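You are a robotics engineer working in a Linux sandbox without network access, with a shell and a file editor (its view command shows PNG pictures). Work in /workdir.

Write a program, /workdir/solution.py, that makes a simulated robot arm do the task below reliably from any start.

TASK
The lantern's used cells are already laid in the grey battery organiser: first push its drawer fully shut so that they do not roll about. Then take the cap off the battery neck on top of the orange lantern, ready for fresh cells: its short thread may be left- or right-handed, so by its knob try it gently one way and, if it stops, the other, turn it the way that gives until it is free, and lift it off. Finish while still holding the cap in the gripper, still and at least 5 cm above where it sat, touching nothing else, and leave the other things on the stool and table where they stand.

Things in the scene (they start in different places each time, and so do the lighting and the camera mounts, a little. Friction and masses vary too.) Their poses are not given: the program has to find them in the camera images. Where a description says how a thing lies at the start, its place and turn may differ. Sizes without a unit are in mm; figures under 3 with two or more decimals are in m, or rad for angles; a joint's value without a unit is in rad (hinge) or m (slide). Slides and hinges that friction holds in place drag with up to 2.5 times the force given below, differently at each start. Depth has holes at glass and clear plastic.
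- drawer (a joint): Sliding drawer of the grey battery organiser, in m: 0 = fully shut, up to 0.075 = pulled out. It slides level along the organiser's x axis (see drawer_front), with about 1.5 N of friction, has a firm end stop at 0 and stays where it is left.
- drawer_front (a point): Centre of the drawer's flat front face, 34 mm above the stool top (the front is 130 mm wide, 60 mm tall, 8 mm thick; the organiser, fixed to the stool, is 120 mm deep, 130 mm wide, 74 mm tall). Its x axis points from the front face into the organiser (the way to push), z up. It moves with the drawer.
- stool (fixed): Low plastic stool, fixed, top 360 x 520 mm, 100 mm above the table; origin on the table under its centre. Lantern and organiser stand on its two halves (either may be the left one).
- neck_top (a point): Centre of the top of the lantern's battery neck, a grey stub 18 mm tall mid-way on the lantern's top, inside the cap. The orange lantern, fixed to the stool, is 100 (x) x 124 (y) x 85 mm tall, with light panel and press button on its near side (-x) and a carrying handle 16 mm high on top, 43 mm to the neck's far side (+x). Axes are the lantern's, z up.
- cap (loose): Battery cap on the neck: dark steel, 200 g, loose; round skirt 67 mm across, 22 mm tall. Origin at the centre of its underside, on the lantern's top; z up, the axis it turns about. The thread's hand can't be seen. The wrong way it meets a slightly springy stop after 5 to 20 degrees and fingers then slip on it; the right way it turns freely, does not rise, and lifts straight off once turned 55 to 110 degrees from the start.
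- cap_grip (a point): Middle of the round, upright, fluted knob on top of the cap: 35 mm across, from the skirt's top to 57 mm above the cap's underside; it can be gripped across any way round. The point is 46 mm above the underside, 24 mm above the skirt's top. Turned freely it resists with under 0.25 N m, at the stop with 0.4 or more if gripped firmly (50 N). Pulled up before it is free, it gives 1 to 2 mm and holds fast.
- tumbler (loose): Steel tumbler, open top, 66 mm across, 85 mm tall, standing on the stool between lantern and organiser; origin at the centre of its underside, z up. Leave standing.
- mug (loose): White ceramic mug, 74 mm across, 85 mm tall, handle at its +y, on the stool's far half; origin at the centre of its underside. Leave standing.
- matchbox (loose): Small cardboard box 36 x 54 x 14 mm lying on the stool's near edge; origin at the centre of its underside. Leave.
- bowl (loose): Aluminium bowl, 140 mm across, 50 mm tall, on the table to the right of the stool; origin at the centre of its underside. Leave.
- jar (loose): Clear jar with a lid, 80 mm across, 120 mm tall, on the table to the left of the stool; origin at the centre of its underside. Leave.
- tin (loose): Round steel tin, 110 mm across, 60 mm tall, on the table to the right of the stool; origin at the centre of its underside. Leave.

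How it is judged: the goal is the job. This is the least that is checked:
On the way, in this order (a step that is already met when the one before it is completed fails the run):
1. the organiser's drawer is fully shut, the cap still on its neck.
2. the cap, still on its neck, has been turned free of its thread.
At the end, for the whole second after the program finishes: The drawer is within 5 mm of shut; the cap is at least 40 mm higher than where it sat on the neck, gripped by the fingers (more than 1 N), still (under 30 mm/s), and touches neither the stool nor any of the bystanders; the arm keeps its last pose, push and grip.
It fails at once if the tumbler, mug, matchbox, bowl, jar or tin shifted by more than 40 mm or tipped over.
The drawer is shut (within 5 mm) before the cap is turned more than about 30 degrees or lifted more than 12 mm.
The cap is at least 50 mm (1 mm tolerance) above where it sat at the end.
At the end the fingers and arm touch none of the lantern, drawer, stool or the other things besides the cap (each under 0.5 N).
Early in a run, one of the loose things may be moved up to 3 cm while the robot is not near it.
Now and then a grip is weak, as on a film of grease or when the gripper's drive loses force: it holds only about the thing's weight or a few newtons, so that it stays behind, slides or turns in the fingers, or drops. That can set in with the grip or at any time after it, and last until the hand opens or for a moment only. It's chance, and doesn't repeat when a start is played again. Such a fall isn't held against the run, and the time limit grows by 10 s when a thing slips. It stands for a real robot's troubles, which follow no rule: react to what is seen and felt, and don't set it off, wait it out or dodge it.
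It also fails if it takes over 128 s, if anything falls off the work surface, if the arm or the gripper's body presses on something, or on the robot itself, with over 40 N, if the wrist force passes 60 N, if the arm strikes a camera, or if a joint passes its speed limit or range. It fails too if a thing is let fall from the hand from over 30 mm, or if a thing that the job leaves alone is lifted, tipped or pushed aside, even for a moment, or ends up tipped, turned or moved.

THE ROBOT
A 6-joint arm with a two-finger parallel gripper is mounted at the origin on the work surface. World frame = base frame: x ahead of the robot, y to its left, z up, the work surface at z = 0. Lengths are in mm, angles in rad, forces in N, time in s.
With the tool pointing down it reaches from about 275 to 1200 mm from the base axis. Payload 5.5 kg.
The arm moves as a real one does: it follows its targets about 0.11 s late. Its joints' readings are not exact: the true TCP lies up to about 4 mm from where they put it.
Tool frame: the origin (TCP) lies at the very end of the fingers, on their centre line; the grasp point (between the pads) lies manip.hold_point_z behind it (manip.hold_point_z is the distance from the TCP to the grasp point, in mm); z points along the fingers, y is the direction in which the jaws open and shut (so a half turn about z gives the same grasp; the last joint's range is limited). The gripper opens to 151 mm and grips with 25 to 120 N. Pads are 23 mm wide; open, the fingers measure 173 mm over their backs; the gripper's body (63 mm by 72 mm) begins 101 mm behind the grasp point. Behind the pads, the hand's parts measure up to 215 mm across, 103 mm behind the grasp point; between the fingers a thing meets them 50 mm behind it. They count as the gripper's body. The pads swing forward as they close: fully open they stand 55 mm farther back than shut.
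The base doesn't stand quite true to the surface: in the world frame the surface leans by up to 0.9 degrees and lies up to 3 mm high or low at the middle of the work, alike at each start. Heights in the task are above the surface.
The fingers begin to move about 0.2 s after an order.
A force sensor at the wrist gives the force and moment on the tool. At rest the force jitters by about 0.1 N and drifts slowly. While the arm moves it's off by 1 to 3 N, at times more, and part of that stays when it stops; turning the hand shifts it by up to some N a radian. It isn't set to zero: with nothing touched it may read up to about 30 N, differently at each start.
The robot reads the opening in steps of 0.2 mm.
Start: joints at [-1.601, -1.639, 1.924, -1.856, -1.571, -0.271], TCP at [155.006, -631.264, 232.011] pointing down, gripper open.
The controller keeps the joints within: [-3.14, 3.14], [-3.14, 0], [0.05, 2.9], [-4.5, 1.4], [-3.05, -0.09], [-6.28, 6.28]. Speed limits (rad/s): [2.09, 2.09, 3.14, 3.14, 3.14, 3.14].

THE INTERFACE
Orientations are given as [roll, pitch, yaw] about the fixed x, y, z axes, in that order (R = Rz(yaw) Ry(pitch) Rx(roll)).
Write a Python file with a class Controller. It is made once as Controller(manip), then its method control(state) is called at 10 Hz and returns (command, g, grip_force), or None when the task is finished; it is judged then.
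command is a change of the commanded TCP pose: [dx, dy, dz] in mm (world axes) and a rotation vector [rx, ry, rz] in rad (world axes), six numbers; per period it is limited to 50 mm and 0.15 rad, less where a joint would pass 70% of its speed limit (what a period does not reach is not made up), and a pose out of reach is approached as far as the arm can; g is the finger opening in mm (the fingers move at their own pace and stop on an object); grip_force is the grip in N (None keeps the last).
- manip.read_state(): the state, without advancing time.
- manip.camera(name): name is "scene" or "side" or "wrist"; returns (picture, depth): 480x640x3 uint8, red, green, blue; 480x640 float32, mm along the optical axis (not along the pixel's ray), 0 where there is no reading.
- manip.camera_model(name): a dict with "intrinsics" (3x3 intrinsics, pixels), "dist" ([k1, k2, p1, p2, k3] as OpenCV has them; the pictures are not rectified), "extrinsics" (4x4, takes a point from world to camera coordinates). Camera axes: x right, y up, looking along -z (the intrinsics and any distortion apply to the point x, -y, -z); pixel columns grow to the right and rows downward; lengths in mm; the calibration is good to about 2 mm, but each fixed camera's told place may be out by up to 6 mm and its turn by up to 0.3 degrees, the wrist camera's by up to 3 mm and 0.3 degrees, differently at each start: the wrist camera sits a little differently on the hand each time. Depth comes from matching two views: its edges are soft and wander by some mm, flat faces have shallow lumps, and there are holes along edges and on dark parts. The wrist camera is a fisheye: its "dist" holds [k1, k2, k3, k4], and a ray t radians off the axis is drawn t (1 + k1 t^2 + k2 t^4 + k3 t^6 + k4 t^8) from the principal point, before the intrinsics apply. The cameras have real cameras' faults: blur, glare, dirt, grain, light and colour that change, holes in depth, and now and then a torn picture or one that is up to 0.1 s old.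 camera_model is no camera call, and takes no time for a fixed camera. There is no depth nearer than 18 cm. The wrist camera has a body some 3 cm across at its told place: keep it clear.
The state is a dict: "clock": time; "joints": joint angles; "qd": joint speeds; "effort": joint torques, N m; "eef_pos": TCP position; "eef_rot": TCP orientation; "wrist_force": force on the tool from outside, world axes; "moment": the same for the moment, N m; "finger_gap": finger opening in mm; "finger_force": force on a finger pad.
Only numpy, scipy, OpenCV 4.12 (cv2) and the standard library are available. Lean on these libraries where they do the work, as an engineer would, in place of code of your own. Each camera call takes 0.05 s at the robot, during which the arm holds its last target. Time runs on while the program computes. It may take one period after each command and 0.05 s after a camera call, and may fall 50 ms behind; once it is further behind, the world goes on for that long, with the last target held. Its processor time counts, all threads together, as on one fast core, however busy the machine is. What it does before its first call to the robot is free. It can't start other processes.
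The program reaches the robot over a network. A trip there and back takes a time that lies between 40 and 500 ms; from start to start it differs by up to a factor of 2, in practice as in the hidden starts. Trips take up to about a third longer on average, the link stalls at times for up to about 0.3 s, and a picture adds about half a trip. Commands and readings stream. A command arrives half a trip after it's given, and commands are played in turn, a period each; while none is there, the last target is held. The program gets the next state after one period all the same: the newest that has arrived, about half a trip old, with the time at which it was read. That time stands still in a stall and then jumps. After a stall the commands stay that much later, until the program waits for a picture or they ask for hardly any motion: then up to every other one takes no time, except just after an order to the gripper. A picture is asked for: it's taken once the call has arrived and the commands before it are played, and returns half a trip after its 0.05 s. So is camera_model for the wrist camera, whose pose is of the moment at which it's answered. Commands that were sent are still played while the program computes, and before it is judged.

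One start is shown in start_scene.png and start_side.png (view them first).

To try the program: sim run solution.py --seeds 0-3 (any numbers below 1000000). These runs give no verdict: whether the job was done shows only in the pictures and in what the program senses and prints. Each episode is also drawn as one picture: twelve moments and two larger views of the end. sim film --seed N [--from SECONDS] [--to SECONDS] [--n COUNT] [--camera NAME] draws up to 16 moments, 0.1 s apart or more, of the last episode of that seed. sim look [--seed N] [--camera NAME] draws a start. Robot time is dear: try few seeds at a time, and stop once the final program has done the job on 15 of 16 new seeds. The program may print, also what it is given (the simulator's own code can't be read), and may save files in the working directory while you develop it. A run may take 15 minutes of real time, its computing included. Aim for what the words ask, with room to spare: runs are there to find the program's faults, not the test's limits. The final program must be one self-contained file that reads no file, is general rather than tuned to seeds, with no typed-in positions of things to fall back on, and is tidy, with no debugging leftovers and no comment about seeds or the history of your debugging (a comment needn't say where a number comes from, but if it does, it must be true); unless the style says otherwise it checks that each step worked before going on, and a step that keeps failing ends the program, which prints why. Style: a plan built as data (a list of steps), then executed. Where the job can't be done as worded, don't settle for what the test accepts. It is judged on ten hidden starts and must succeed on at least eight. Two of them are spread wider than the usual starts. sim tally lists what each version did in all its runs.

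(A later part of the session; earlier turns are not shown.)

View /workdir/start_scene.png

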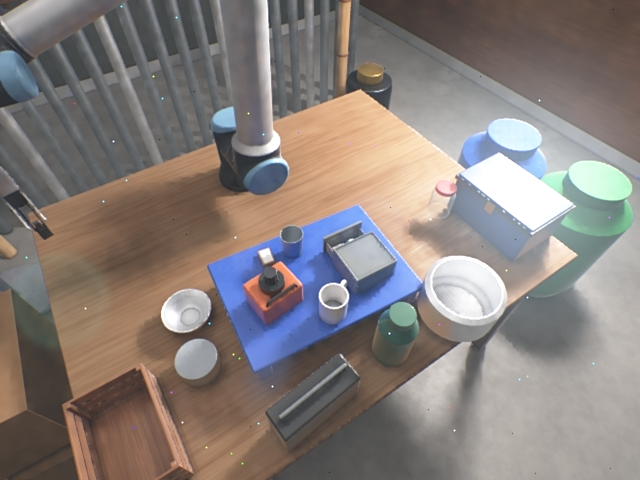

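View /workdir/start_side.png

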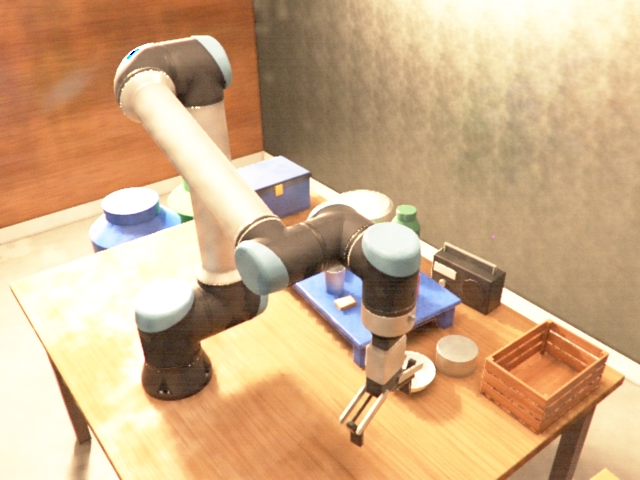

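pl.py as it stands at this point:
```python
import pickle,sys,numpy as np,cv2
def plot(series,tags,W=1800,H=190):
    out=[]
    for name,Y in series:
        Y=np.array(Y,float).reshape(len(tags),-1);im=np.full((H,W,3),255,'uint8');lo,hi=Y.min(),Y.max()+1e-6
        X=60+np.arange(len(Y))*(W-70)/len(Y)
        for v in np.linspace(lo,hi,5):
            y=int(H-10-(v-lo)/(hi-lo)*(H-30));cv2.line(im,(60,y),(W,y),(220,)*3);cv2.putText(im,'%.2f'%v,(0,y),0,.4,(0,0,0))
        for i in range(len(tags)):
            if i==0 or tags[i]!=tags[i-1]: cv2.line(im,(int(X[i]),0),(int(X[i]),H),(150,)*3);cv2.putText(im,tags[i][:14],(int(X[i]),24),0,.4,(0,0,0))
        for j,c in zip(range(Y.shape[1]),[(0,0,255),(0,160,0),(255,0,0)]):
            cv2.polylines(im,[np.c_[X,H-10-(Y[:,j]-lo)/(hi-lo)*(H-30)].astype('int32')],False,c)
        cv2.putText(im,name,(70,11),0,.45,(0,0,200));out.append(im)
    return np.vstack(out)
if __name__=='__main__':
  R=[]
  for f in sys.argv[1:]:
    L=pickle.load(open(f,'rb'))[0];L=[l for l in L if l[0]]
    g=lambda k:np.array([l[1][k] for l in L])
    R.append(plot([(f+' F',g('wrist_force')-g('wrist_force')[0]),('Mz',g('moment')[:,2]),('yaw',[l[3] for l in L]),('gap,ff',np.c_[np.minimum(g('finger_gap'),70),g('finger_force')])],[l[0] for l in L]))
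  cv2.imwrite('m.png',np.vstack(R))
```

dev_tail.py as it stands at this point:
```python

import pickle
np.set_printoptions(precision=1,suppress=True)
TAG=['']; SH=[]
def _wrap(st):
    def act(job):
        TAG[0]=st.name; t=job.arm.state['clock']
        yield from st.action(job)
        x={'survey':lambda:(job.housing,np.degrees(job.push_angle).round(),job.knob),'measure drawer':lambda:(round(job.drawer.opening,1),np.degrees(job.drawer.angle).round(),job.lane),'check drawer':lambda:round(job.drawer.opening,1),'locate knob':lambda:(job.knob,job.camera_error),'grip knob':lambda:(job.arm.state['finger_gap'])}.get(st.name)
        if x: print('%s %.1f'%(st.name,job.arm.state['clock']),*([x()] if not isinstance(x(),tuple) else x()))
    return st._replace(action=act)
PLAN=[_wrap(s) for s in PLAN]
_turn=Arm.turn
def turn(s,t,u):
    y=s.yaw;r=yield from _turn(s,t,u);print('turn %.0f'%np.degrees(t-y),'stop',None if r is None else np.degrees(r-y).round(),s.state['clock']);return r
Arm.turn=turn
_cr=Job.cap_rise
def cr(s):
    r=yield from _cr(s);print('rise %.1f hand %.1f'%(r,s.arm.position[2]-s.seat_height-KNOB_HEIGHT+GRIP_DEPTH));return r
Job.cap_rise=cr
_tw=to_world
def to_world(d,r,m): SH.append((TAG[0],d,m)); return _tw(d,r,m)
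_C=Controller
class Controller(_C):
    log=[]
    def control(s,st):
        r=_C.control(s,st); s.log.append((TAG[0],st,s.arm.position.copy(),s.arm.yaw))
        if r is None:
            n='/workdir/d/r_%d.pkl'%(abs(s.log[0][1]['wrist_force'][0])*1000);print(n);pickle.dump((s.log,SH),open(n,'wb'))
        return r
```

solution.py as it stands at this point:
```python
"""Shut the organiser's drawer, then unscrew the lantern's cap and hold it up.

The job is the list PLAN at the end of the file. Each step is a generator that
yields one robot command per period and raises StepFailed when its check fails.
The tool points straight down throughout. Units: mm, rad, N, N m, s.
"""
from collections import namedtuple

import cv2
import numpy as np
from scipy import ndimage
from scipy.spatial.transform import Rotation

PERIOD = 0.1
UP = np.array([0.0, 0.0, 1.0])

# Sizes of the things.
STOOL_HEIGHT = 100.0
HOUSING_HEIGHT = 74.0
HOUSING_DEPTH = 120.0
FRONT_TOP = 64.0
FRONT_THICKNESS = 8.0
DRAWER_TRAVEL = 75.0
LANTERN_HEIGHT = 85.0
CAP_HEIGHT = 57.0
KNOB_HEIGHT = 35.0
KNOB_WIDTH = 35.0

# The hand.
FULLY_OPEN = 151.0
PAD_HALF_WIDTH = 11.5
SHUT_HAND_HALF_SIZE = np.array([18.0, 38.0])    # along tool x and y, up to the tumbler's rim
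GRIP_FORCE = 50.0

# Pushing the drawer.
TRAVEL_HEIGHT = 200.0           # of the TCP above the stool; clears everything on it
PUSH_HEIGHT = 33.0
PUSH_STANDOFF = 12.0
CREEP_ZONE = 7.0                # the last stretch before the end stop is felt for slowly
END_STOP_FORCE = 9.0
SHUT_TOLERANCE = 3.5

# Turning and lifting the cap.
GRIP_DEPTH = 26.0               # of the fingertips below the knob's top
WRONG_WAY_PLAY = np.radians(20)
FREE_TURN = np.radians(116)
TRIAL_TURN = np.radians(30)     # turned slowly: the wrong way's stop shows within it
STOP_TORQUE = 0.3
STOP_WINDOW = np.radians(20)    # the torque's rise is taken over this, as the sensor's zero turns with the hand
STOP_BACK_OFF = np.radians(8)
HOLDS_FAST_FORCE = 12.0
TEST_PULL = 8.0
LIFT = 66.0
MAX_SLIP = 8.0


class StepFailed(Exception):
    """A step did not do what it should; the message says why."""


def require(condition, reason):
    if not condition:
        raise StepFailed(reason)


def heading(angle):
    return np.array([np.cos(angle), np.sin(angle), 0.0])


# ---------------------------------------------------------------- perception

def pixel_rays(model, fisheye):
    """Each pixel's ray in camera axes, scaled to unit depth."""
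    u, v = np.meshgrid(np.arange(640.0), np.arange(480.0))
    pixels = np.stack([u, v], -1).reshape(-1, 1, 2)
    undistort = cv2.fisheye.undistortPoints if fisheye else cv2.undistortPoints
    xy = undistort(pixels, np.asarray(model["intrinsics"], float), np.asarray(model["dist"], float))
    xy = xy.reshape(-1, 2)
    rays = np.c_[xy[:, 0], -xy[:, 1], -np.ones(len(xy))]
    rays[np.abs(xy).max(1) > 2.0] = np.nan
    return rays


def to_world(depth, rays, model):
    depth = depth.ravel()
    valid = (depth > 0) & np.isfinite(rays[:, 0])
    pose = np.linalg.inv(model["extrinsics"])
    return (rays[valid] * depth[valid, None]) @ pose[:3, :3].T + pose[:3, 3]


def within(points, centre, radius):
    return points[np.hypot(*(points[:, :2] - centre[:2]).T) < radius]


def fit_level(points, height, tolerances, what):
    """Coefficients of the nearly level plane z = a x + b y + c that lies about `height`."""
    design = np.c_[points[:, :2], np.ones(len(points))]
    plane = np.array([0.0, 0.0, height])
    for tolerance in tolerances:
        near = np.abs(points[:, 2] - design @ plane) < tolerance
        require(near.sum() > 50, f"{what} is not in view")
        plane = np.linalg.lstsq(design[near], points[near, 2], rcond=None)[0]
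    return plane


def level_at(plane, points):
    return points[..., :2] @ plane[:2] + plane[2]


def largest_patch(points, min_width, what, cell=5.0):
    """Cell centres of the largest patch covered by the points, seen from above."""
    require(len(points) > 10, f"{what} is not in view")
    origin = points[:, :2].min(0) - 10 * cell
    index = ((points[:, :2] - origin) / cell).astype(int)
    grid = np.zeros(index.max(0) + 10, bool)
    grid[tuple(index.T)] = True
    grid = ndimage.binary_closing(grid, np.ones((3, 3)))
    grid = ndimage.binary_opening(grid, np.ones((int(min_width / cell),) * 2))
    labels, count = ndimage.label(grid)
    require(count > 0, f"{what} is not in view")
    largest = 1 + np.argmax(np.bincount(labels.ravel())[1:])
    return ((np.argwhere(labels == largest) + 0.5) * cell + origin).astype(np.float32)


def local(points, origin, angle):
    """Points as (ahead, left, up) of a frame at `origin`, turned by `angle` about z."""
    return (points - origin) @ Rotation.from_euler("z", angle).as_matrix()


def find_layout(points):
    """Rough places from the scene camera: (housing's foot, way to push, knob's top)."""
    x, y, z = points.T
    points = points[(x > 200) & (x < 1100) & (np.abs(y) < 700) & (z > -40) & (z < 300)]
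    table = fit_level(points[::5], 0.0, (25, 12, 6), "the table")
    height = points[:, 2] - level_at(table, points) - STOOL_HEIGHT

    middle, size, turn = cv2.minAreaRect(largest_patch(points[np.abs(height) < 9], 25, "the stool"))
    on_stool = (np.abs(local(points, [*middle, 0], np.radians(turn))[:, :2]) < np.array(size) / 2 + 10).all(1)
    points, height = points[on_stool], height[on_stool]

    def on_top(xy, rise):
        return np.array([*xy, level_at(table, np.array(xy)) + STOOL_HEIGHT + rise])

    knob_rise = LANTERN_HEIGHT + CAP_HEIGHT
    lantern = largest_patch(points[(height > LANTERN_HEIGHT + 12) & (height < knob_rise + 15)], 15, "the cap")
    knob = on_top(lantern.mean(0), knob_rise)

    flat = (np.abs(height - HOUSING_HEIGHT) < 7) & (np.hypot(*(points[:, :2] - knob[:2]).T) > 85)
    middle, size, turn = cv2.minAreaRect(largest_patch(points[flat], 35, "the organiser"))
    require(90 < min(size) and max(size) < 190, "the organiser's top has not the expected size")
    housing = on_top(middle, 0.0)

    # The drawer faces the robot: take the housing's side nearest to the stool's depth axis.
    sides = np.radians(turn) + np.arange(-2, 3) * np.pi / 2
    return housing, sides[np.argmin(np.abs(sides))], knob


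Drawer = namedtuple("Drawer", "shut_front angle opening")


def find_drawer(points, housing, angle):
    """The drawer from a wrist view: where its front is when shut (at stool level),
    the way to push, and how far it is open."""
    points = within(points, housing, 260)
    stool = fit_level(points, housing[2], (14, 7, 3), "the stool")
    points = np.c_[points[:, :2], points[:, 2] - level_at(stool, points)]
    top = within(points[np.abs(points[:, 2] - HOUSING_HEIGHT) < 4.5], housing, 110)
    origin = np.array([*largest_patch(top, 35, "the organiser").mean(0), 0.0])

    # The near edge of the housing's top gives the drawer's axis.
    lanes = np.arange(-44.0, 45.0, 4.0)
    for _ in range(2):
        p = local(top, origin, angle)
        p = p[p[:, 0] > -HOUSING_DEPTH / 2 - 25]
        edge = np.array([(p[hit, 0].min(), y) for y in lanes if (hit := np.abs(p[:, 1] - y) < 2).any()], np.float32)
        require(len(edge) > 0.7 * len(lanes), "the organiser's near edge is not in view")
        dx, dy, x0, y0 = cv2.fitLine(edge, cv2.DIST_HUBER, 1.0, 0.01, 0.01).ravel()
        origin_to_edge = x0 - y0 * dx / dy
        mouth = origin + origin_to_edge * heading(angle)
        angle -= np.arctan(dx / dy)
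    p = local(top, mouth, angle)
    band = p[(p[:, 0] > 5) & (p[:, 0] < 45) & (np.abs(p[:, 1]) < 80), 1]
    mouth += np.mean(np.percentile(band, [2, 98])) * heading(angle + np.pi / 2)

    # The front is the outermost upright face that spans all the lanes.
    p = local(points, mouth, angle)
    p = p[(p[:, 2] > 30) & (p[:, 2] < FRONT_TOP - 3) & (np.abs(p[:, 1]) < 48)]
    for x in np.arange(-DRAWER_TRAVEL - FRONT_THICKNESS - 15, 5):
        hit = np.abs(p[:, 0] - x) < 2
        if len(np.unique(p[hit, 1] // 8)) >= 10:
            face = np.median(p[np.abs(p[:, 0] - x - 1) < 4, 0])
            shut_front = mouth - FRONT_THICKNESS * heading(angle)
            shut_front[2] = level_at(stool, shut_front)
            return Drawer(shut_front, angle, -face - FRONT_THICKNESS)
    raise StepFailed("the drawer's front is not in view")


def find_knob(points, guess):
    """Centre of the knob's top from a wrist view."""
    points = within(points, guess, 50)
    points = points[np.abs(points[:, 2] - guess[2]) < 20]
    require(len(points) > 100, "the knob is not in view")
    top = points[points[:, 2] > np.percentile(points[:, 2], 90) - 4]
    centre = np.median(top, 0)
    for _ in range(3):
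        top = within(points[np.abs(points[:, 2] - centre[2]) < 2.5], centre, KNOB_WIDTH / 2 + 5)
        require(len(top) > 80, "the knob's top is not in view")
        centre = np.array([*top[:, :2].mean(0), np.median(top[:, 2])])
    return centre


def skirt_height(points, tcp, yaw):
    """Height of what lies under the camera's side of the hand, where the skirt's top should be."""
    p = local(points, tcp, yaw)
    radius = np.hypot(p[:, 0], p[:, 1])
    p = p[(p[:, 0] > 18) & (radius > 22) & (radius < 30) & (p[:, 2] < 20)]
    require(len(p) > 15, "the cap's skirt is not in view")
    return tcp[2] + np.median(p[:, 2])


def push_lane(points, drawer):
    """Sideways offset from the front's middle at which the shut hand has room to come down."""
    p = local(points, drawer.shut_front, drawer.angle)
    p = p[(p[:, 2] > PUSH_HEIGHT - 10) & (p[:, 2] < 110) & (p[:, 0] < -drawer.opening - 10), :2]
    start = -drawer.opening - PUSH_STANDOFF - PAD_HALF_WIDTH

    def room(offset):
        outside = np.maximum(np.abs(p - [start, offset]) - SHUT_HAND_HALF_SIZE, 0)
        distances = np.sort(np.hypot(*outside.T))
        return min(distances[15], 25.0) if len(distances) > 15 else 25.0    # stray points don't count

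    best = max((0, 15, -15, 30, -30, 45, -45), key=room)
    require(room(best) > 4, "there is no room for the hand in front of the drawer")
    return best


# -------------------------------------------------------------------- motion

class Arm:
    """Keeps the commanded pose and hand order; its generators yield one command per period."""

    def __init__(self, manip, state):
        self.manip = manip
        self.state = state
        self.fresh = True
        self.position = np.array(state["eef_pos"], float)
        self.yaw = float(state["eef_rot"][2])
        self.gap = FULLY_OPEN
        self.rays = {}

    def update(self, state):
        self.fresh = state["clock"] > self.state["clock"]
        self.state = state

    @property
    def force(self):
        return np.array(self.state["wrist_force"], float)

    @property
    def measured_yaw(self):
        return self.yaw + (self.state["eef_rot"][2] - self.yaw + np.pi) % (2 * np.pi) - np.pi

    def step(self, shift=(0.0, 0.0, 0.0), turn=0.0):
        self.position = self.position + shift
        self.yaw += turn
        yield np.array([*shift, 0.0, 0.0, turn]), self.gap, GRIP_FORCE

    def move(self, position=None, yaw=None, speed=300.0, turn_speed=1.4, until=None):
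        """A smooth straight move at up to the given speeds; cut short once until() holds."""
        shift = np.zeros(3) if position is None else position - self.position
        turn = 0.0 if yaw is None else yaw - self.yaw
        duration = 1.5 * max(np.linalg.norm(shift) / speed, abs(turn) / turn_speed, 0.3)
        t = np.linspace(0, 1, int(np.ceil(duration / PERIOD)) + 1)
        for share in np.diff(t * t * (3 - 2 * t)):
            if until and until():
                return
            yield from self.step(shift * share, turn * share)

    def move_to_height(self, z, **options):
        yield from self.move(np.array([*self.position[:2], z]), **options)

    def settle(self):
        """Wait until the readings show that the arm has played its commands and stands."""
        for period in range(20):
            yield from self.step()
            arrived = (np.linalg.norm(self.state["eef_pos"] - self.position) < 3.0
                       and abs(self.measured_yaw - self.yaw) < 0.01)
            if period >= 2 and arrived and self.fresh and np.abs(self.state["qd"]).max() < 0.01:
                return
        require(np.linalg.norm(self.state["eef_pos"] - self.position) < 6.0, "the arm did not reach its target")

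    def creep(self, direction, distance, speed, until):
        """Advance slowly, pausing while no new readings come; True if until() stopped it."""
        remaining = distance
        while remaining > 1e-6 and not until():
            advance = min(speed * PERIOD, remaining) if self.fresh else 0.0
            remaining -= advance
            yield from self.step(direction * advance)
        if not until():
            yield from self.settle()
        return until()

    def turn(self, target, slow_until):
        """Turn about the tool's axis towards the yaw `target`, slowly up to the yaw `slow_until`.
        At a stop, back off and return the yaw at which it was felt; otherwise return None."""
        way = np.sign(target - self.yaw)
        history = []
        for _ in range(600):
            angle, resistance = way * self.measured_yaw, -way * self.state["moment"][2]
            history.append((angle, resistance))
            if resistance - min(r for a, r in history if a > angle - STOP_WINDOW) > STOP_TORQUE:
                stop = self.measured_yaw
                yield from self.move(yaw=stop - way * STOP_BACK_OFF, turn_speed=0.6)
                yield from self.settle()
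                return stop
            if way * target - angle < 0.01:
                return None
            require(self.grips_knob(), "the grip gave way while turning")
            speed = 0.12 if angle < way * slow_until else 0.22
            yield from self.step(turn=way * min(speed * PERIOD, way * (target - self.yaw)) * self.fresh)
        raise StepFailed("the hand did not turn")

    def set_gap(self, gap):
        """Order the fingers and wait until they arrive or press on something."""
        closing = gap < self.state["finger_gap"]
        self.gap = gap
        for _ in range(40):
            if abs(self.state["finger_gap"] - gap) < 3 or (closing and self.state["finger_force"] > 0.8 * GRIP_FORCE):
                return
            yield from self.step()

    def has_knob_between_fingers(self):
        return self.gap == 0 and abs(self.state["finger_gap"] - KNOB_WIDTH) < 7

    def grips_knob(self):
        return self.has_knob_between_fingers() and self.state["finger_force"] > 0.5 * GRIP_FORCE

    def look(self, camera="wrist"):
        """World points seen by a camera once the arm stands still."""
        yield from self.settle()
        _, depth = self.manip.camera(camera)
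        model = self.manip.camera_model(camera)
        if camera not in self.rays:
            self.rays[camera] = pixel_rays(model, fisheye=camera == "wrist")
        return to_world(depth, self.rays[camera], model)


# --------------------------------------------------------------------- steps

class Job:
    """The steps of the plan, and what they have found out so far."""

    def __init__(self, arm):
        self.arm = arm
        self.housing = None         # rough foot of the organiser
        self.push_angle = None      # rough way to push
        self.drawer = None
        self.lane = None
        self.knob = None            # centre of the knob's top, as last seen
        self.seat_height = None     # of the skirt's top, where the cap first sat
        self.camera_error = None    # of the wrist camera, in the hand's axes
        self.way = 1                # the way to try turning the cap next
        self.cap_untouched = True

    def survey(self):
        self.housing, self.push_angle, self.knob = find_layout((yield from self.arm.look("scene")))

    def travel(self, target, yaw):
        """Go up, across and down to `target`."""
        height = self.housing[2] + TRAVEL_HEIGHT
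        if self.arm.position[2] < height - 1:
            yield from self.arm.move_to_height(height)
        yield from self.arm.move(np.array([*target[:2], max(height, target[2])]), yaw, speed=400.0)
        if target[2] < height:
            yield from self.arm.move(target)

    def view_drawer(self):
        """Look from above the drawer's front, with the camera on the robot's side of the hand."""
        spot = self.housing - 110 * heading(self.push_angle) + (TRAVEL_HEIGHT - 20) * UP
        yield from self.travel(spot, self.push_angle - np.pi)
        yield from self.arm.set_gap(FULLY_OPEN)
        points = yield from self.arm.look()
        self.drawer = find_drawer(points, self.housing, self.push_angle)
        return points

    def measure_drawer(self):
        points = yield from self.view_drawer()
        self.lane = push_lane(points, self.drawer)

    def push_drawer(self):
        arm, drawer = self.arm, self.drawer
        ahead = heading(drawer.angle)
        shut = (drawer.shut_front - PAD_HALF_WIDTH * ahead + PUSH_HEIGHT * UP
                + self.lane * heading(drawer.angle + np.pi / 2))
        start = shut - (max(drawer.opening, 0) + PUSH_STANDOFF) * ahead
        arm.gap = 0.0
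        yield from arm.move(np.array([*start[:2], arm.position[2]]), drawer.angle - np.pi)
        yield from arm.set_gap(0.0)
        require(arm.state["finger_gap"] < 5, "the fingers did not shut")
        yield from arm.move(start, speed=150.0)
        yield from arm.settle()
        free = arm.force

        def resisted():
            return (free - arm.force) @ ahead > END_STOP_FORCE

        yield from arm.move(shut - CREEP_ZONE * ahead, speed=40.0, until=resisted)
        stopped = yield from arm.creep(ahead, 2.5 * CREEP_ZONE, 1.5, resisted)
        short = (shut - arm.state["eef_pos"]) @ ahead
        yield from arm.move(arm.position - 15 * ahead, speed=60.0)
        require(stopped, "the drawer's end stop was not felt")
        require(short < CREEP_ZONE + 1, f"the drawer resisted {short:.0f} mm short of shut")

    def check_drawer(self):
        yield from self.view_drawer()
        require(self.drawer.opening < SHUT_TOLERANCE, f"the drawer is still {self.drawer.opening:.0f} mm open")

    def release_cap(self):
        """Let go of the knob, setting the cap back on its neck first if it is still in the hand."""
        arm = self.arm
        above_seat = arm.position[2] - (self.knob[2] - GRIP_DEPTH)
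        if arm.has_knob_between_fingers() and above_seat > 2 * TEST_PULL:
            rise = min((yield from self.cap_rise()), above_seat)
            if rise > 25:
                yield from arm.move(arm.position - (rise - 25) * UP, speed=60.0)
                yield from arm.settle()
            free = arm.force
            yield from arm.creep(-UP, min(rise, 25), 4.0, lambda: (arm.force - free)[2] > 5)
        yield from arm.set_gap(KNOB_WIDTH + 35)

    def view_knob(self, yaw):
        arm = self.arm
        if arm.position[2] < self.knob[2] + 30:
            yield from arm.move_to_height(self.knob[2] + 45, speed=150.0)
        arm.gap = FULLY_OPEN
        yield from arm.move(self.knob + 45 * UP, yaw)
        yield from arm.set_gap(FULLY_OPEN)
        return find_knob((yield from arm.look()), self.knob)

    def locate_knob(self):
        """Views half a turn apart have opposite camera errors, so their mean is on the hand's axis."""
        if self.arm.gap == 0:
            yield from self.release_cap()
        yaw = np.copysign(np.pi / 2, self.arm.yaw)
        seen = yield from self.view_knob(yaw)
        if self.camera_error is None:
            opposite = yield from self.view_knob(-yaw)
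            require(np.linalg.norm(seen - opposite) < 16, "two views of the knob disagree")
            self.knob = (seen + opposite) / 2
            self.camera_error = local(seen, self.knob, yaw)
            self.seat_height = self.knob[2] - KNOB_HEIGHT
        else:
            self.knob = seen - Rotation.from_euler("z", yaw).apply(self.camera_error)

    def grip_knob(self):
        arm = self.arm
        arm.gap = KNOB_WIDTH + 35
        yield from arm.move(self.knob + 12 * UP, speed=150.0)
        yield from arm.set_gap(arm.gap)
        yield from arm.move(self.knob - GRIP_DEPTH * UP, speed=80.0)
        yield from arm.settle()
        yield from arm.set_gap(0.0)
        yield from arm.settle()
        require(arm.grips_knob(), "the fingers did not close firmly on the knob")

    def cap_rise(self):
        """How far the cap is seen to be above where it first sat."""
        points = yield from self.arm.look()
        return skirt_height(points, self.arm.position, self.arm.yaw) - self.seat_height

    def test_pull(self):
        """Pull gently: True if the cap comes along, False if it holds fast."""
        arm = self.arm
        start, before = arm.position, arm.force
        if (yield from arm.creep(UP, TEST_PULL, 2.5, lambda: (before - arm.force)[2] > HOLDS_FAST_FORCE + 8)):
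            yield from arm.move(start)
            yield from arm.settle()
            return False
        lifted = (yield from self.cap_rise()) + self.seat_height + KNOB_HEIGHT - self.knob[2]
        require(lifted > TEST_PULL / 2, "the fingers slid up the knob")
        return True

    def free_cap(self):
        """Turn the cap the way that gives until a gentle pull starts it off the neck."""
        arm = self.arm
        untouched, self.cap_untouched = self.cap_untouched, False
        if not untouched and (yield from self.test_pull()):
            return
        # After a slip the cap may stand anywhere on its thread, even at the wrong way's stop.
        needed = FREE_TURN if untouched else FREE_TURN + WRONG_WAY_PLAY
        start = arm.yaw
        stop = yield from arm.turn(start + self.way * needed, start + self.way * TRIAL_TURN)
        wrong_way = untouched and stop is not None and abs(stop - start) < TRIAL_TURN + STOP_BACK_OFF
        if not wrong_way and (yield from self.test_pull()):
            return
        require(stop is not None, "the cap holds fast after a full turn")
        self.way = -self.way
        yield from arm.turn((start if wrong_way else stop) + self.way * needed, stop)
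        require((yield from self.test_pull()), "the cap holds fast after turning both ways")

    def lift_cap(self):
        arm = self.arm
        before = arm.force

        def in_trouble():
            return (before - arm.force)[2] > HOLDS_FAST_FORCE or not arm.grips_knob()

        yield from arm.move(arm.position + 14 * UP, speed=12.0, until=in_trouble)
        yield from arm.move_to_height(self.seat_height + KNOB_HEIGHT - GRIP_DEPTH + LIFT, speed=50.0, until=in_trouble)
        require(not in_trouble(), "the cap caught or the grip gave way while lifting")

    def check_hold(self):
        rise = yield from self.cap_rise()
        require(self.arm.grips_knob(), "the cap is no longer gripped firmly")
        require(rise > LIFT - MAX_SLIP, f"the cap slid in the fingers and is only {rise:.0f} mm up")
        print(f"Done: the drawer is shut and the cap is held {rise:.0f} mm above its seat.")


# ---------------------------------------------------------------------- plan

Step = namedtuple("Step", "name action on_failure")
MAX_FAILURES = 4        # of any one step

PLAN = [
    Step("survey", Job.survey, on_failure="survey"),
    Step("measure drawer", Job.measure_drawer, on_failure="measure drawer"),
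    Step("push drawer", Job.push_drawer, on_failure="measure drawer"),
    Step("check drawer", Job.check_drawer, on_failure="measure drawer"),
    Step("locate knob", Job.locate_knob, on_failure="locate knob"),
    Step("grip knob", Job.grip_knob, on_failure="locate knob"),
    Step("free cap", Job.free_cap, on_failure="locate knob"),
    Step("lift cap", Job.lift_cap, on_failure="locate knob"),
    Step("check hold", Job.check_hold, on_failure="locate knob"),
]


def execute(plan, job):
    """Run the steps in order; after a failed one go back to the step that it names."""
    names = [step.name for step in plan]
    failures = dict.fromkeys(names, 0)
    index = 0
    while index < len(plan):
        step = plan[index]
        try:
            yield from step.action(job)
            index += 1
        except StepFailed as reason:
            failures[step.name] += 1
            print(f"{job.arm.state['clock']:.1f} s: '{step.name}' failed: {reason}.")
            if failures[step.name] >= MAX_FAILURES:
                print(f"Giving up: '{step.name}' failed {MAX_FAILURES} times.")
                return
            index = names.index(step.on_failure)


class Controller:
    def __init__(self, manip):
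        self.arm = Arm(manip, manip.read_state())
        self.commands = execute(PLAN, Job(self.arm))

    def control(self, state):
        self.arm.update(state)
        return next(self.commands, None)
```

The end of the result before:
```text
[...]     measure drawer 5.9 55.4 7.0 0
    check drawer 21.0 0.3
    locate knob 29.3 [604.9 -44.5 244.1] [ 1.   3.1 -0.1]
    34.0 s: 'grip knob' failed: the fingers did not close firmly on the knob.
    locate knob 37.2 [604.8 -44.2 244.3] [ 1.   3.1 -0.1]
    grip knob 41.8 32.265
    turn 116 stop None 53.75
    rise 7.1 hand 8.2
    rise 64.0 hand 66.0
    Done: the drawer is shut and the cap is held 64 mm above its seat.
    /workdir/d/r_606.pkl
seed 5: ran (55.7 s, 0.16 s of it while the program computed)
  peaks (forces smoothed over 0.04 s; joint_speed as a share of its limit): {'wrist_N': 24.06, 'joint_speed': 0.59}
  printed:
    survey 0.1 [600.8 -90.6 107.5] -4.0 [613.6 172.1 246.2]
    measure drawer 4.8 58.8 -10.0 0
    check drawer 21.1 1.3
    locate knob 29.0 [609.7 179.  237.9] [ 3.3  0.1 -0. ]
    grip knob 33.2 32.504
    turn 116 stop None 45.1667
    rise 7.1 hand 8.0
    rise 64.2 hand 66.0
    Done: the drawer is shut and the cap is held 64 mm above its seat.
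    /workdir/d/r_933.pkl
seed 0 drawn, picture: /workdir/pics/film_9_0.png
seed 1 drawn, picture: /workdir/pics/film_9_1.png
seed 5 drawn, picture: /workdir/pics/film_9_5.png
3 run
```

```bash
cd /workdir; python3 - <<'E'
import pickle,numpy as np
L=pickle.load(open('d/r_606.pkl','rb'))[0]
for t,s,p,y in L:
    if 32<s['clock']<35 or 40.5<s['clock']<42.2: print(t,round(s['clock'],2),s['finger_gap'],round(s['finger_force'],1),s['wrist_force'].round(1))
E
python3 pl.py d/r_2321.pkl d/r_606.pkl
```

View /workdir/m.png

View /workdir/pics/film_9_1.png

```text
grip knob 32.01 70.027 0.0 [-1.7 -0.6 -1.3]
grip knob 32.09 70.027 0.0 [-1.7 -0.2 -1.6]
grip knob 32.22 70.027 0.0 [-2.  -0.7 -1.5]
grip knob 32.28 70.027 0.0 [-1.5 -0.4 -1.7]
grip knob 32.42 70.027 0.0 [-1.7  0.1 -1.9]
grip knob 32.52 70.027 0.0 [-1.4 -0.4 -2.1]
grip knob 32.6 70.027 0.0 [-1.4 -0.7 -2.5]
grip knob 32.73 70.027 0.0 [-1.6 -0.4 -1.6]
grip knob 32.76 70.027 0.0 [-1.7 -0.3 -1.5]
grip knob 32.9 70.027 0.0 [-1.6 -0.2 -1.7]
grip knob 32.99 70.027 0.0 [-1.7 -0.2 -1.5]
grip knob 33.11 70.027 0.0 [-1.5 -0.4 -1.4]
grip knob 33.19 70.027 0.0 [-1.5 -0.3 -1.6]
grip knob 33.29 70.027 0.0 [-1.6 -0.5 -1.4]
grip knob 33.42 68.593 0.0 [-1.6 -0.4 -1.7]
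grip knob 33.51 54.253 0.0 [-1.5 -0.4 -1.7]
grip knob 33.61 38.479 0.0 [-1.8 -0.4 -1.5]
grip knob 33.7 32.265 52.0 [-1.8 -0.3  3.3]
grip knob 33.81 32.265 52.1 [-1.3 -0.3  3. ]
grip knob 33.87 32.265 52.1 [-1.9 -0.2  2.9]
locate knob 34.02 33.699 20.9 [-1.4 -0.4 -0.5]
locate knob 34.12 33.699 20.8 [-1.4 -0.4 -0.2]
locate knob 34.22 33.699 20.8 [-1.3 -0.7 -0.3]
locate knob 34.3 33.699 20.8 [-1.4 -0.6 -0.2]
locate knob 34.41 33.699 20.8 [-1.5 -0.5 -0.2]
locate knob 34.52 33.699 20.8 [-1.2 -0.5 -0.2]
locate knob 34.62 35.133 0.2 [-1.7 -0.3 -1.8]
locate knob 34.73 52.102000000000004 0.0 [-1.5 -0.5 -1.7]
locate knob 34.81 65.486 0.0 [-1.3 -0.3 -1.6]
locate knob 34.91 70.027 0.0 [-1.6 -0.4 -1.6]
grip knob 40.55 70.027 0.0 [-1.4 -0.5 -1.9]
grip knob 40.64 70.027 0.0 [-1.2 -0.4 -1.7]
grip knob 40.75 70.027 0.0 [-1.5 -0.4 -1.5]
grip knob 40.83 70.027 0.0 [-1.4 -0.2 -1.7]
grip knob 40.89 70.027 0.0 [-1.4 -0.3 -1.7]
grip knob 41.05 70.027 0.0 [-1.5 -0.4 -1.5]
grip knob 41.15 70.027 0.0 [-1.5 -0.4 -1.4]
grip knob 41.25 68.593 0.0 [-1.2 -0.3 -1.5]
grip knob 41.35 53.058 0.0 [-1.2 -0.2 -1.4]
grip knob 41.44 38.479 0.0 [-1.1 -0.4 -1.6]
grip knob 41.53 32.265 51.9 [-1.7 -0.2  3.6]
grip knob 41.63 32.265 51.9 [-1.9 -0.1  3.5]
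grip knob 41.75 32.265 51.9 [-1.6 -0.1  3.7]
free cap 41.83 32.265 51.9 [-1.6  0.1  3.7]
free cap 41.93 32.265 51.9 [-1.7 -0.   3.7]
free cap 42.04 32.265 51.9 [-1.7  0.2  3.7]
free cap 42.12 32.265 51.9 [-1.7 -0.1  3.7]
```

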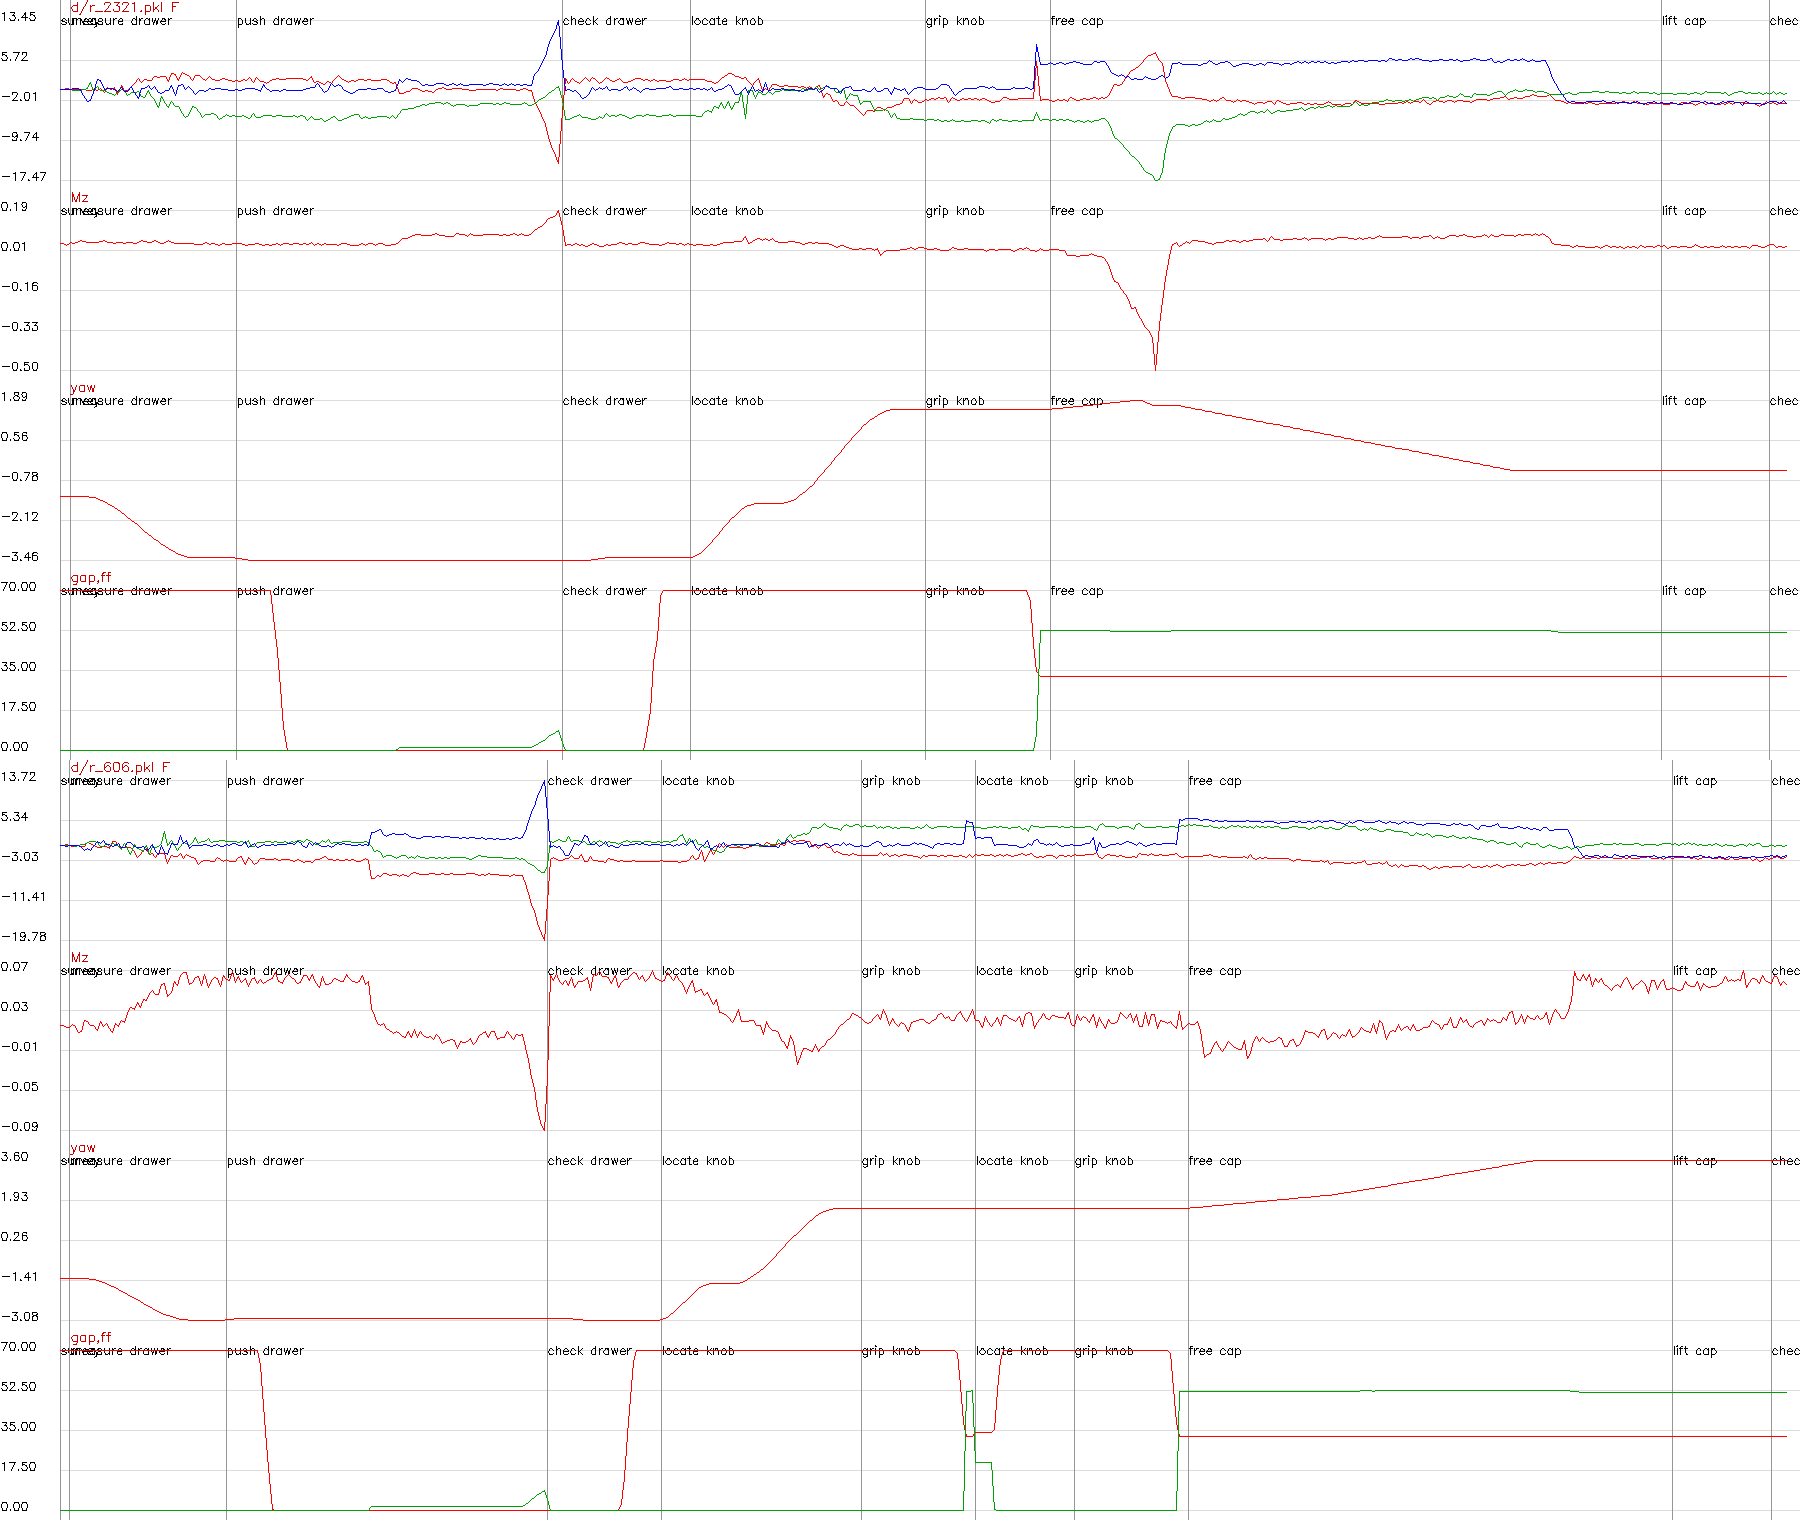

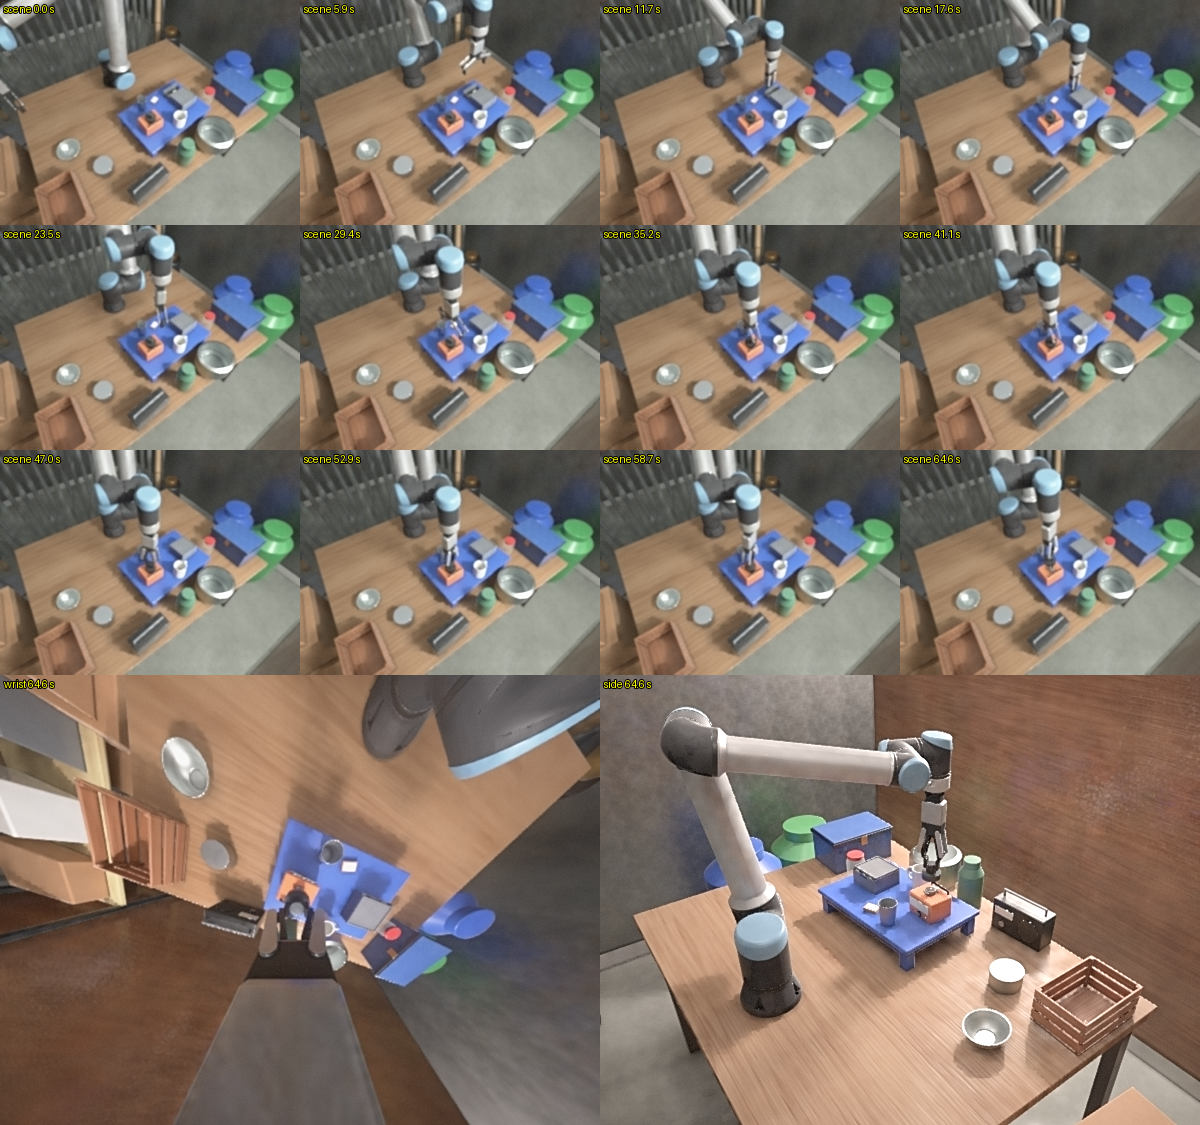

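```bash
cd /workdir; python3 - <<'E'
s=open('solution.py').read()
def rep(a,b):
    global s
    assert s.count(a)==1,a
    s=s.replace(a,b)
rep('''def fit_level(points, height, tolerances, what):
    """Coefficients of the nearly level plane z = a x + b y + c that lies about `height`."""
    design = np.c_[points[:, :2], np.ones(len(points))]
    plane = np.array([0.0, 0.0, height])
''','''def fit_level(points, height, tolerances, what):
    """Coefficients of the main nearly level plane z = a x + b y + c within 40 mm of `height`."""
    counts, edges = np.histogram(points[:, 2], bins=16, range=(height - 40, height + 40))
    plane = np.array([0.0, 0.0, edges[np.argmax(counts)] + 2.5])
    design = np.c_[points[:, :2], np.ones(len(points))]
''')
rep("(z > -40) & (z < 300)","(z > -60) & (z < 300)")
rep("np.array(size) / 2 + 10).all(1)","np.array(size) / 2).all(1)")
rep('''    """Rough places from the scene camera: (housing's foot, way to push, knob's top)."""''',
'''    """Rough places from the scene camera: the organiser's foot, the ways in which its
    drawer may push in (the likeliest first), and the knob's top."""''')
rep('''    # The drawer faces the robot: take the housing's side nearest to the stool's depth axis.
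    sides = np.radians(turn) + np.arange(-2, 3) * np.pi / 2
    return housing, sides[np.argmin(np.abs(sides))], knob
''','''    # The housing is nearly square; its drawer is on a side that faces the robot.
    sides = np.radians(turn) + np.arange(-2, 3) * np.pi / 2
    return housing, sorted(sides[np.abs(sides) < np.radians(60)], key=abs), knob
''')
rep('''            shut_front = mouth - FRONT''','''            require(face < -FRONT_THICKNESS / 2, "there is no drawer on this side of the organiser")
            shut_front = mouth - FRONT''')
rep('''        self.push_angle = None      # rough way to push
''','''        self.push_angles = []       # rough ways to push, the one being tried first
''')
rep("self.housing, self.push_angle, self.knob = find_layout","self.housing, self.push_angles, self.knob = find_layout")
rep('''        spot = self.housing - 110 * heading(self.push_angle) + (TRAVEL_HEIGHT - 20) * UP
        yield from self.travel(spot, self.push_angle - np.pi)
''','''        angle = self.push_angles[0]
        yield from self.travel(self.housing - 110 * heading(angle) + TRAVEL_HEIGHT * UP, angle - np.pi)
''')
rep("find_drawer(points, self.housing, self.push_angle)","find_drawer(points, self.housing, angle)")
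rep('''        """Go up, across and down to `target`."""
        height = self.housing[2] + TRAVEL_HEIGHT
        if self.arm.position[2] < height - 1:
            yield from self.arm.move_to_height(height)
        yield from self.arm.move(np.array([*target[:2], max(height, target[2])]), yaw, speed=400.0)
        if target[2] < height:
            yield from self.arm.move(target)
''','''        """Go up to the height of `target`, then across to it."""
        if self.arm.position[2] < target[2] - 1:
            yield from self.arm.move_to_height(target[2], speed=150.0 + 2 * (target[2] - self.arm.position[2]) / 2)
        yield from self.arm.move(target, yaw, speed=400.0)
'''.replace("speed=150.0 + 2 * (target[2] - self.arm.position[2]) / 2","speed=200.0"))
rep("TRAVEL_HEIGHT = 200.0 ","TRAVEL_HEIGHT = 185.0 ")
rep('''        points = yield from self.view_drawer()
        self.lane = push_lane(points, self.drawer)
''','''        try:
            points = yield from self.view_drawer()
        except StepFailed:
            self.push_angles.reverse()
            raise
        self.lane = push_lane(points, self.drawer)
        # The wrist camera knows heights better than the scene camera does.
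        self.knob[2] = self.drawer.shut_front[2] + LANTERN_HEIGHT + CAP_HEIGHT
''')
rep('''        if arm.position[2] < self.knob[2] + 30:
            yield from arm.move_to_height(self.knob[2] + 45, speed=150.0)
        arm.gap = FULLY_OPEN
        yield from arm.move(self.knob + 45 * UP, yaw)
''','''        yield from self.travel(self.knob + 45 * UP, yaw)
''')
rep("above_seat > 2 * TEST_PULL","above_seat > 3")
rep('''        yield from arm.settle()
        yield from arm.set_gap(0.0)
        yield from arm.settle()
''','''        yield from arm.settle()
        self.unloaded = arm.force
        yield from arm.set_gap(0.0)
        yield from arm.settle()
''')
rep('''        self.way = 1  ''','''        self.unloaded = None        # the wrist force just before the fingers closed on the knob
        self.way = 1  ''')
rep('''        self.cap_untouched = True
''','''        self.cap_untouched = True
        self.idle_turns = 0         # full turns after which the cap still held fast
''')
rep('''        start, before = arm.position, arm.force
        if (yield from arm.creep(UP, TEST_PULL, 2.5, lambda: (before - arm.force)[2] > HOLDS_FAST_FORCE + 8)):
''','''        start = arm.position
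        if (yield from arm.creep(UP, TEST_PULL, 2.5, self.cap_holds_fast)):
''')
rep('''    def test_pull(self):''','''    def cap_holds_fast(self):
        return (self.unloaded - self.arm.force)[2] > HOLDS_FAST_FORCE

    def test_pull(self):''')
rep('''        before = arm.force

        def in_trouble():
            return (before - arm.force)[2] > HOLDS_FAST_FORCE or not arm.grips_knob()
''','''
        def in_trouble():
            return self.cap_holds_fast() or not arm.grips_knob()
''')
rep('''        require(stop is not None, "the cap holds fast after a full turn")
''','''        if stop is None:
            # Once, the grip may have been weak; twice, the fingers are slipping at the stop.
            self.idle_turns += 1
            if self.idle_turns % 2 == 0:
                self.way = -self.way
            raise StepFailed("the cap holds fast after a full turn")
''')
rep('''        rise = yield from self.cap_rise()
        require(self.arm.grips_knob(), "the cap is no longer gripped firmly")
''','''        earlier = yield from self.cap_rise()
        rise = yield from self.cap_rise()
        require(self.arm.grips_knob(), "the cap is no longer gripped firmly")
        require(earlier - rise < 1.5, "the cap is sliding in the fingers")
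''')
rep("MAX_SLIP = 8.0","MAX_SLIP = 7.0")
open('solution.py','w').write(s)
E
sed -i 's/job.push_angle)/job.push_angles)/' dev_tail.py
cat > inj_tail.py <<'E'

# fault injection: fingers are loosened while the readings are faked as a firm grip
_D=Controller
class Controller(_D):
    done=False; active=False
    def control(s,st):
        real=st
        if not s.done and not s.active and TRIG(s): s.active=True; print('INJECT',st['clock'])
        if s.active and s.arm.gap!=0: s.active=False; s.done=True
        if s.active:
            st=dict(st)
            if FAKE: st['finger_gap']=32.3; st['finger_force']=52.
        r=_D.control(s,st)
        if r is not None and s.active and r[1]==0: r=(r[0],GAP,r[2])
        return r
E
(cat solution.py dev_tail.py inj_tail.py; echo "FAKE=False;GAP=36.5
TRIG=lambda s:TAG[0]=='check hold'") > injA.py
(cat solution.py dev_tail.py inj_tail.py; echo "FAKE=True;GAP=39
TRIG=lambda s:TAG[0]=='free cap'") > injB.py
sim run injA.py --seeds 2,3; sim run injB.py --seeds 0,4
```

```text
seed 2: ran (85.07 s, 0.14 s of it while the program computed)
  peaks (forces smoothed over 0.04 s; joint_speed as a share of its limit): {'wrist_N': 20.02, 'joint_speed': 0.59}
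  printed:
    survey 0.2 [609.4 118.5  96. ] [-10.] [ 574.2 -158.6  240.1]
    measure drawer 4.8 32.1 -14.0 0
    check drawer 17.3 0.6
    locate knob 25.4 [ 577.5 -167.1  244. ] [ 0.1  0.3 -0. ]
    grip knob 29.4 32.265
    29.6 s: 'free cap' failed: the grip gave way while turning.
    locate knob 33.1 [ 577.3 -166.7  244.1] [ 0.1  0.3 -0. ]
    grip knob 36.9 32.265
    turn 136 stop 15.0 43.0583
    turn -128 stop None 56.1583
    rise 6.7 hand 8.2
    INJECT 63.925
    rise 38.9 hand 66.0
    rise -2.5 hand 66.0
    65.2 s: 'check hold' failed: the cap is no longer gripped firmly.
    rise -3.2 hand 66.0
    locate knob 70.5 [ 565.9 -159.3  250.5] [ 0.1  0.3 -0. ]
    grip knob 74.3 34.655
    rise 15.5 hand 14.6
    rise 64.4 hand 66.0
    rise 64.6 hand 66.0
    Done: the drawer is shut and the cap is held 65 mm above its seat.
    /workdir/d/r_174.pkl
seed 3: ran (111.32 s, 0.13 s of it while the program computed)
  peaks (forces smoothed over 0.04 s; joint_speed as a share of its limit): {'wrist_N': 20.17, 'joint_speed': 0.57}
  printed:
    survey 0.2 [579.5  62.3  98.8] [0.] [ 611.6 -221.2  244.8]
    measure drawer 4.7 42.4 0.0 0
    check drawer 19.5 1.2
    locate knob 27.6 [ 605.3 -223.5  245.7] [ 2.1  0.9 -0.1]
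    grip knob 31.8 32.265
    turn 116 stop None 43.5833
    rise 6.8 hand 8.0
    INJECT 51.4
    rise 39.6 hand 66.0
    rise 9.5 hand 66.0
    52.7 s: 'check hold' failed: the cap is no longer gripped firmly.
    rise 7.9 hand 66.0
    locate knob 61.6 [ 608.6 -209.1  253.3] [ 2.1  0.9 -0.1]
    grip knob 65.7 32.265
    rise -14.7 hand 15.6
    69.6 s: 'free cap' failed: the fingers slid up the knob.
    rise -16.3 hand 15.6
    locate knob 74.8 [ 609.2 -209.6  253.3] [ 2.1  0.9 -0.1]
    grip knob 79.0 32.265
    rise -14.3 hand 15.6
    82.7 s: 'free cap' failed: the fingers slid up the knob.
    rise -17.1 hand 15.6
    locate knob 88.0 [ 608.7 -208.7  253.4] [ 2.1  0.9 -0.1]
    grip knob 92.1 32.265
    rise -13.3 hand 15.7
    95.9 s: 'free cap' failed: the fingers slid up the knob.
    rise -10.4 hand 15.7
    locate knob 101.1 [ 609.4 -208.6  253.5] [ 2.1  0.9 -0.1]
    grip knob 105.3 32.265
    rise -13.4 hand 15.9
    109.2 s: 'free cap' failed: the fingers slid up the knob.
    Giving up: 'free cap' failed 4 times.
    /workdir/d/r_2071.pkl
seed 2 drawn, picture: /workdir/pics/film_11_2.png
seed 3 drawn, picture: /workdir/pics/film_11_3.png
2 run
seed 0: ran (107.93 s, 0.11 s of it while the program computed)
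  peaks (forces smoothed over 0.04 s; joint_speed as a share of its limit): {'wrist_N': 25.5, 'joint_speed': 0.58}
  printed:
    survey 0.1 [640.  110.1 101.7] [-14.] [ 609.4 -161.9  245.7]
    measure drawer 5.2 55.8 -17.0 0
    check drawer 19.2 1.0
    locate knob 28.0 [ 601.8 -166.6  244. ] [-0.5  0.4  0. ]
    32.4 s: 'grip knob' failed: the fingers did not close firmly on the knob.
    locate knob 35.9 [ 601.8 -166.4  243.8] [-0.5  0.4  0. ]
    40.4 s: 'grip knob' failed: the fingers did not close firmly on the knob.
    locate knob 43.6 [ 602.3 -166.6  244. ] [-0.5  0.4  0. ]
    grip knob 48.1 32.265
    INJECT 48.2417
    turn 116 stop None 60.1583
    rise 0.2 hand 8.0
    63.9 s: 'free cap' failed: the fingers slid up the knob.
    rise 0.2 hand 8.0
    locate knob 71.3 [ 602.2 -166.8  243.9] [-0.5  0.4  0. ]
    grip knob 75.7 32.265
    turn 136 stop 15.0 82.4833
    turn -128 stop None 96.1
    rise 6.6 hand 7.8
    rise 64.1 hand 66.0
    rise 63.9 hand 66.0
    Done: the drawer is shut and the cap is held 64 mm above its seat.
    /workdir/d/r_2321.pkl
seed 4: ran (93.07 s, 0.14 s of it while the program computed)
  peaks (forces smoothed over 0.04 s; joint_speed as a share of its limit): {'wrist_N': 23.41, 'joint_speed': 0.55}
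  printed:
    survey 0.1 [641.  136.3 101. ] [0.] [ 630.5 -139.5  246.2]
    measure drawer 5.3 42.1 -5.0 0
    check drawer 20.4 0.1
    locate knob 28.6 [ 628.2 -141.4  241. ] [ 1.9  1.  -0.1]
    grip knob 33.2 32.504
    INJECT 33.275
    turn 116 stop None 45.2833
    rise 0.2 hand 8.0
    49.2 s: 'free cap' failed: the fingers slid up the knob.
    rise 0.2 hand 8.0
    locate knob 56.6 [ 628.2 -141.6  241.4] [ 1.9  1.  -0.1]
    grip knob 61.1 32.504
    turn 136 stop 13.0 67.4917
    turn -128 stop None 81.1667
    rise 7.0 hand 8.4
    rise 63.4 hand 66.0
    rise 63.8 hand 66.0
    Done: the drawer is shut and the cap is held 64 mm above its seat.
    /workdir/d/r_5232.pkl
seed 0 drawn, picture: /workdir/pics/film_13_0.png
seed 4 drawn, picture: /workdir/pics/film_13_4.png
2 run
```

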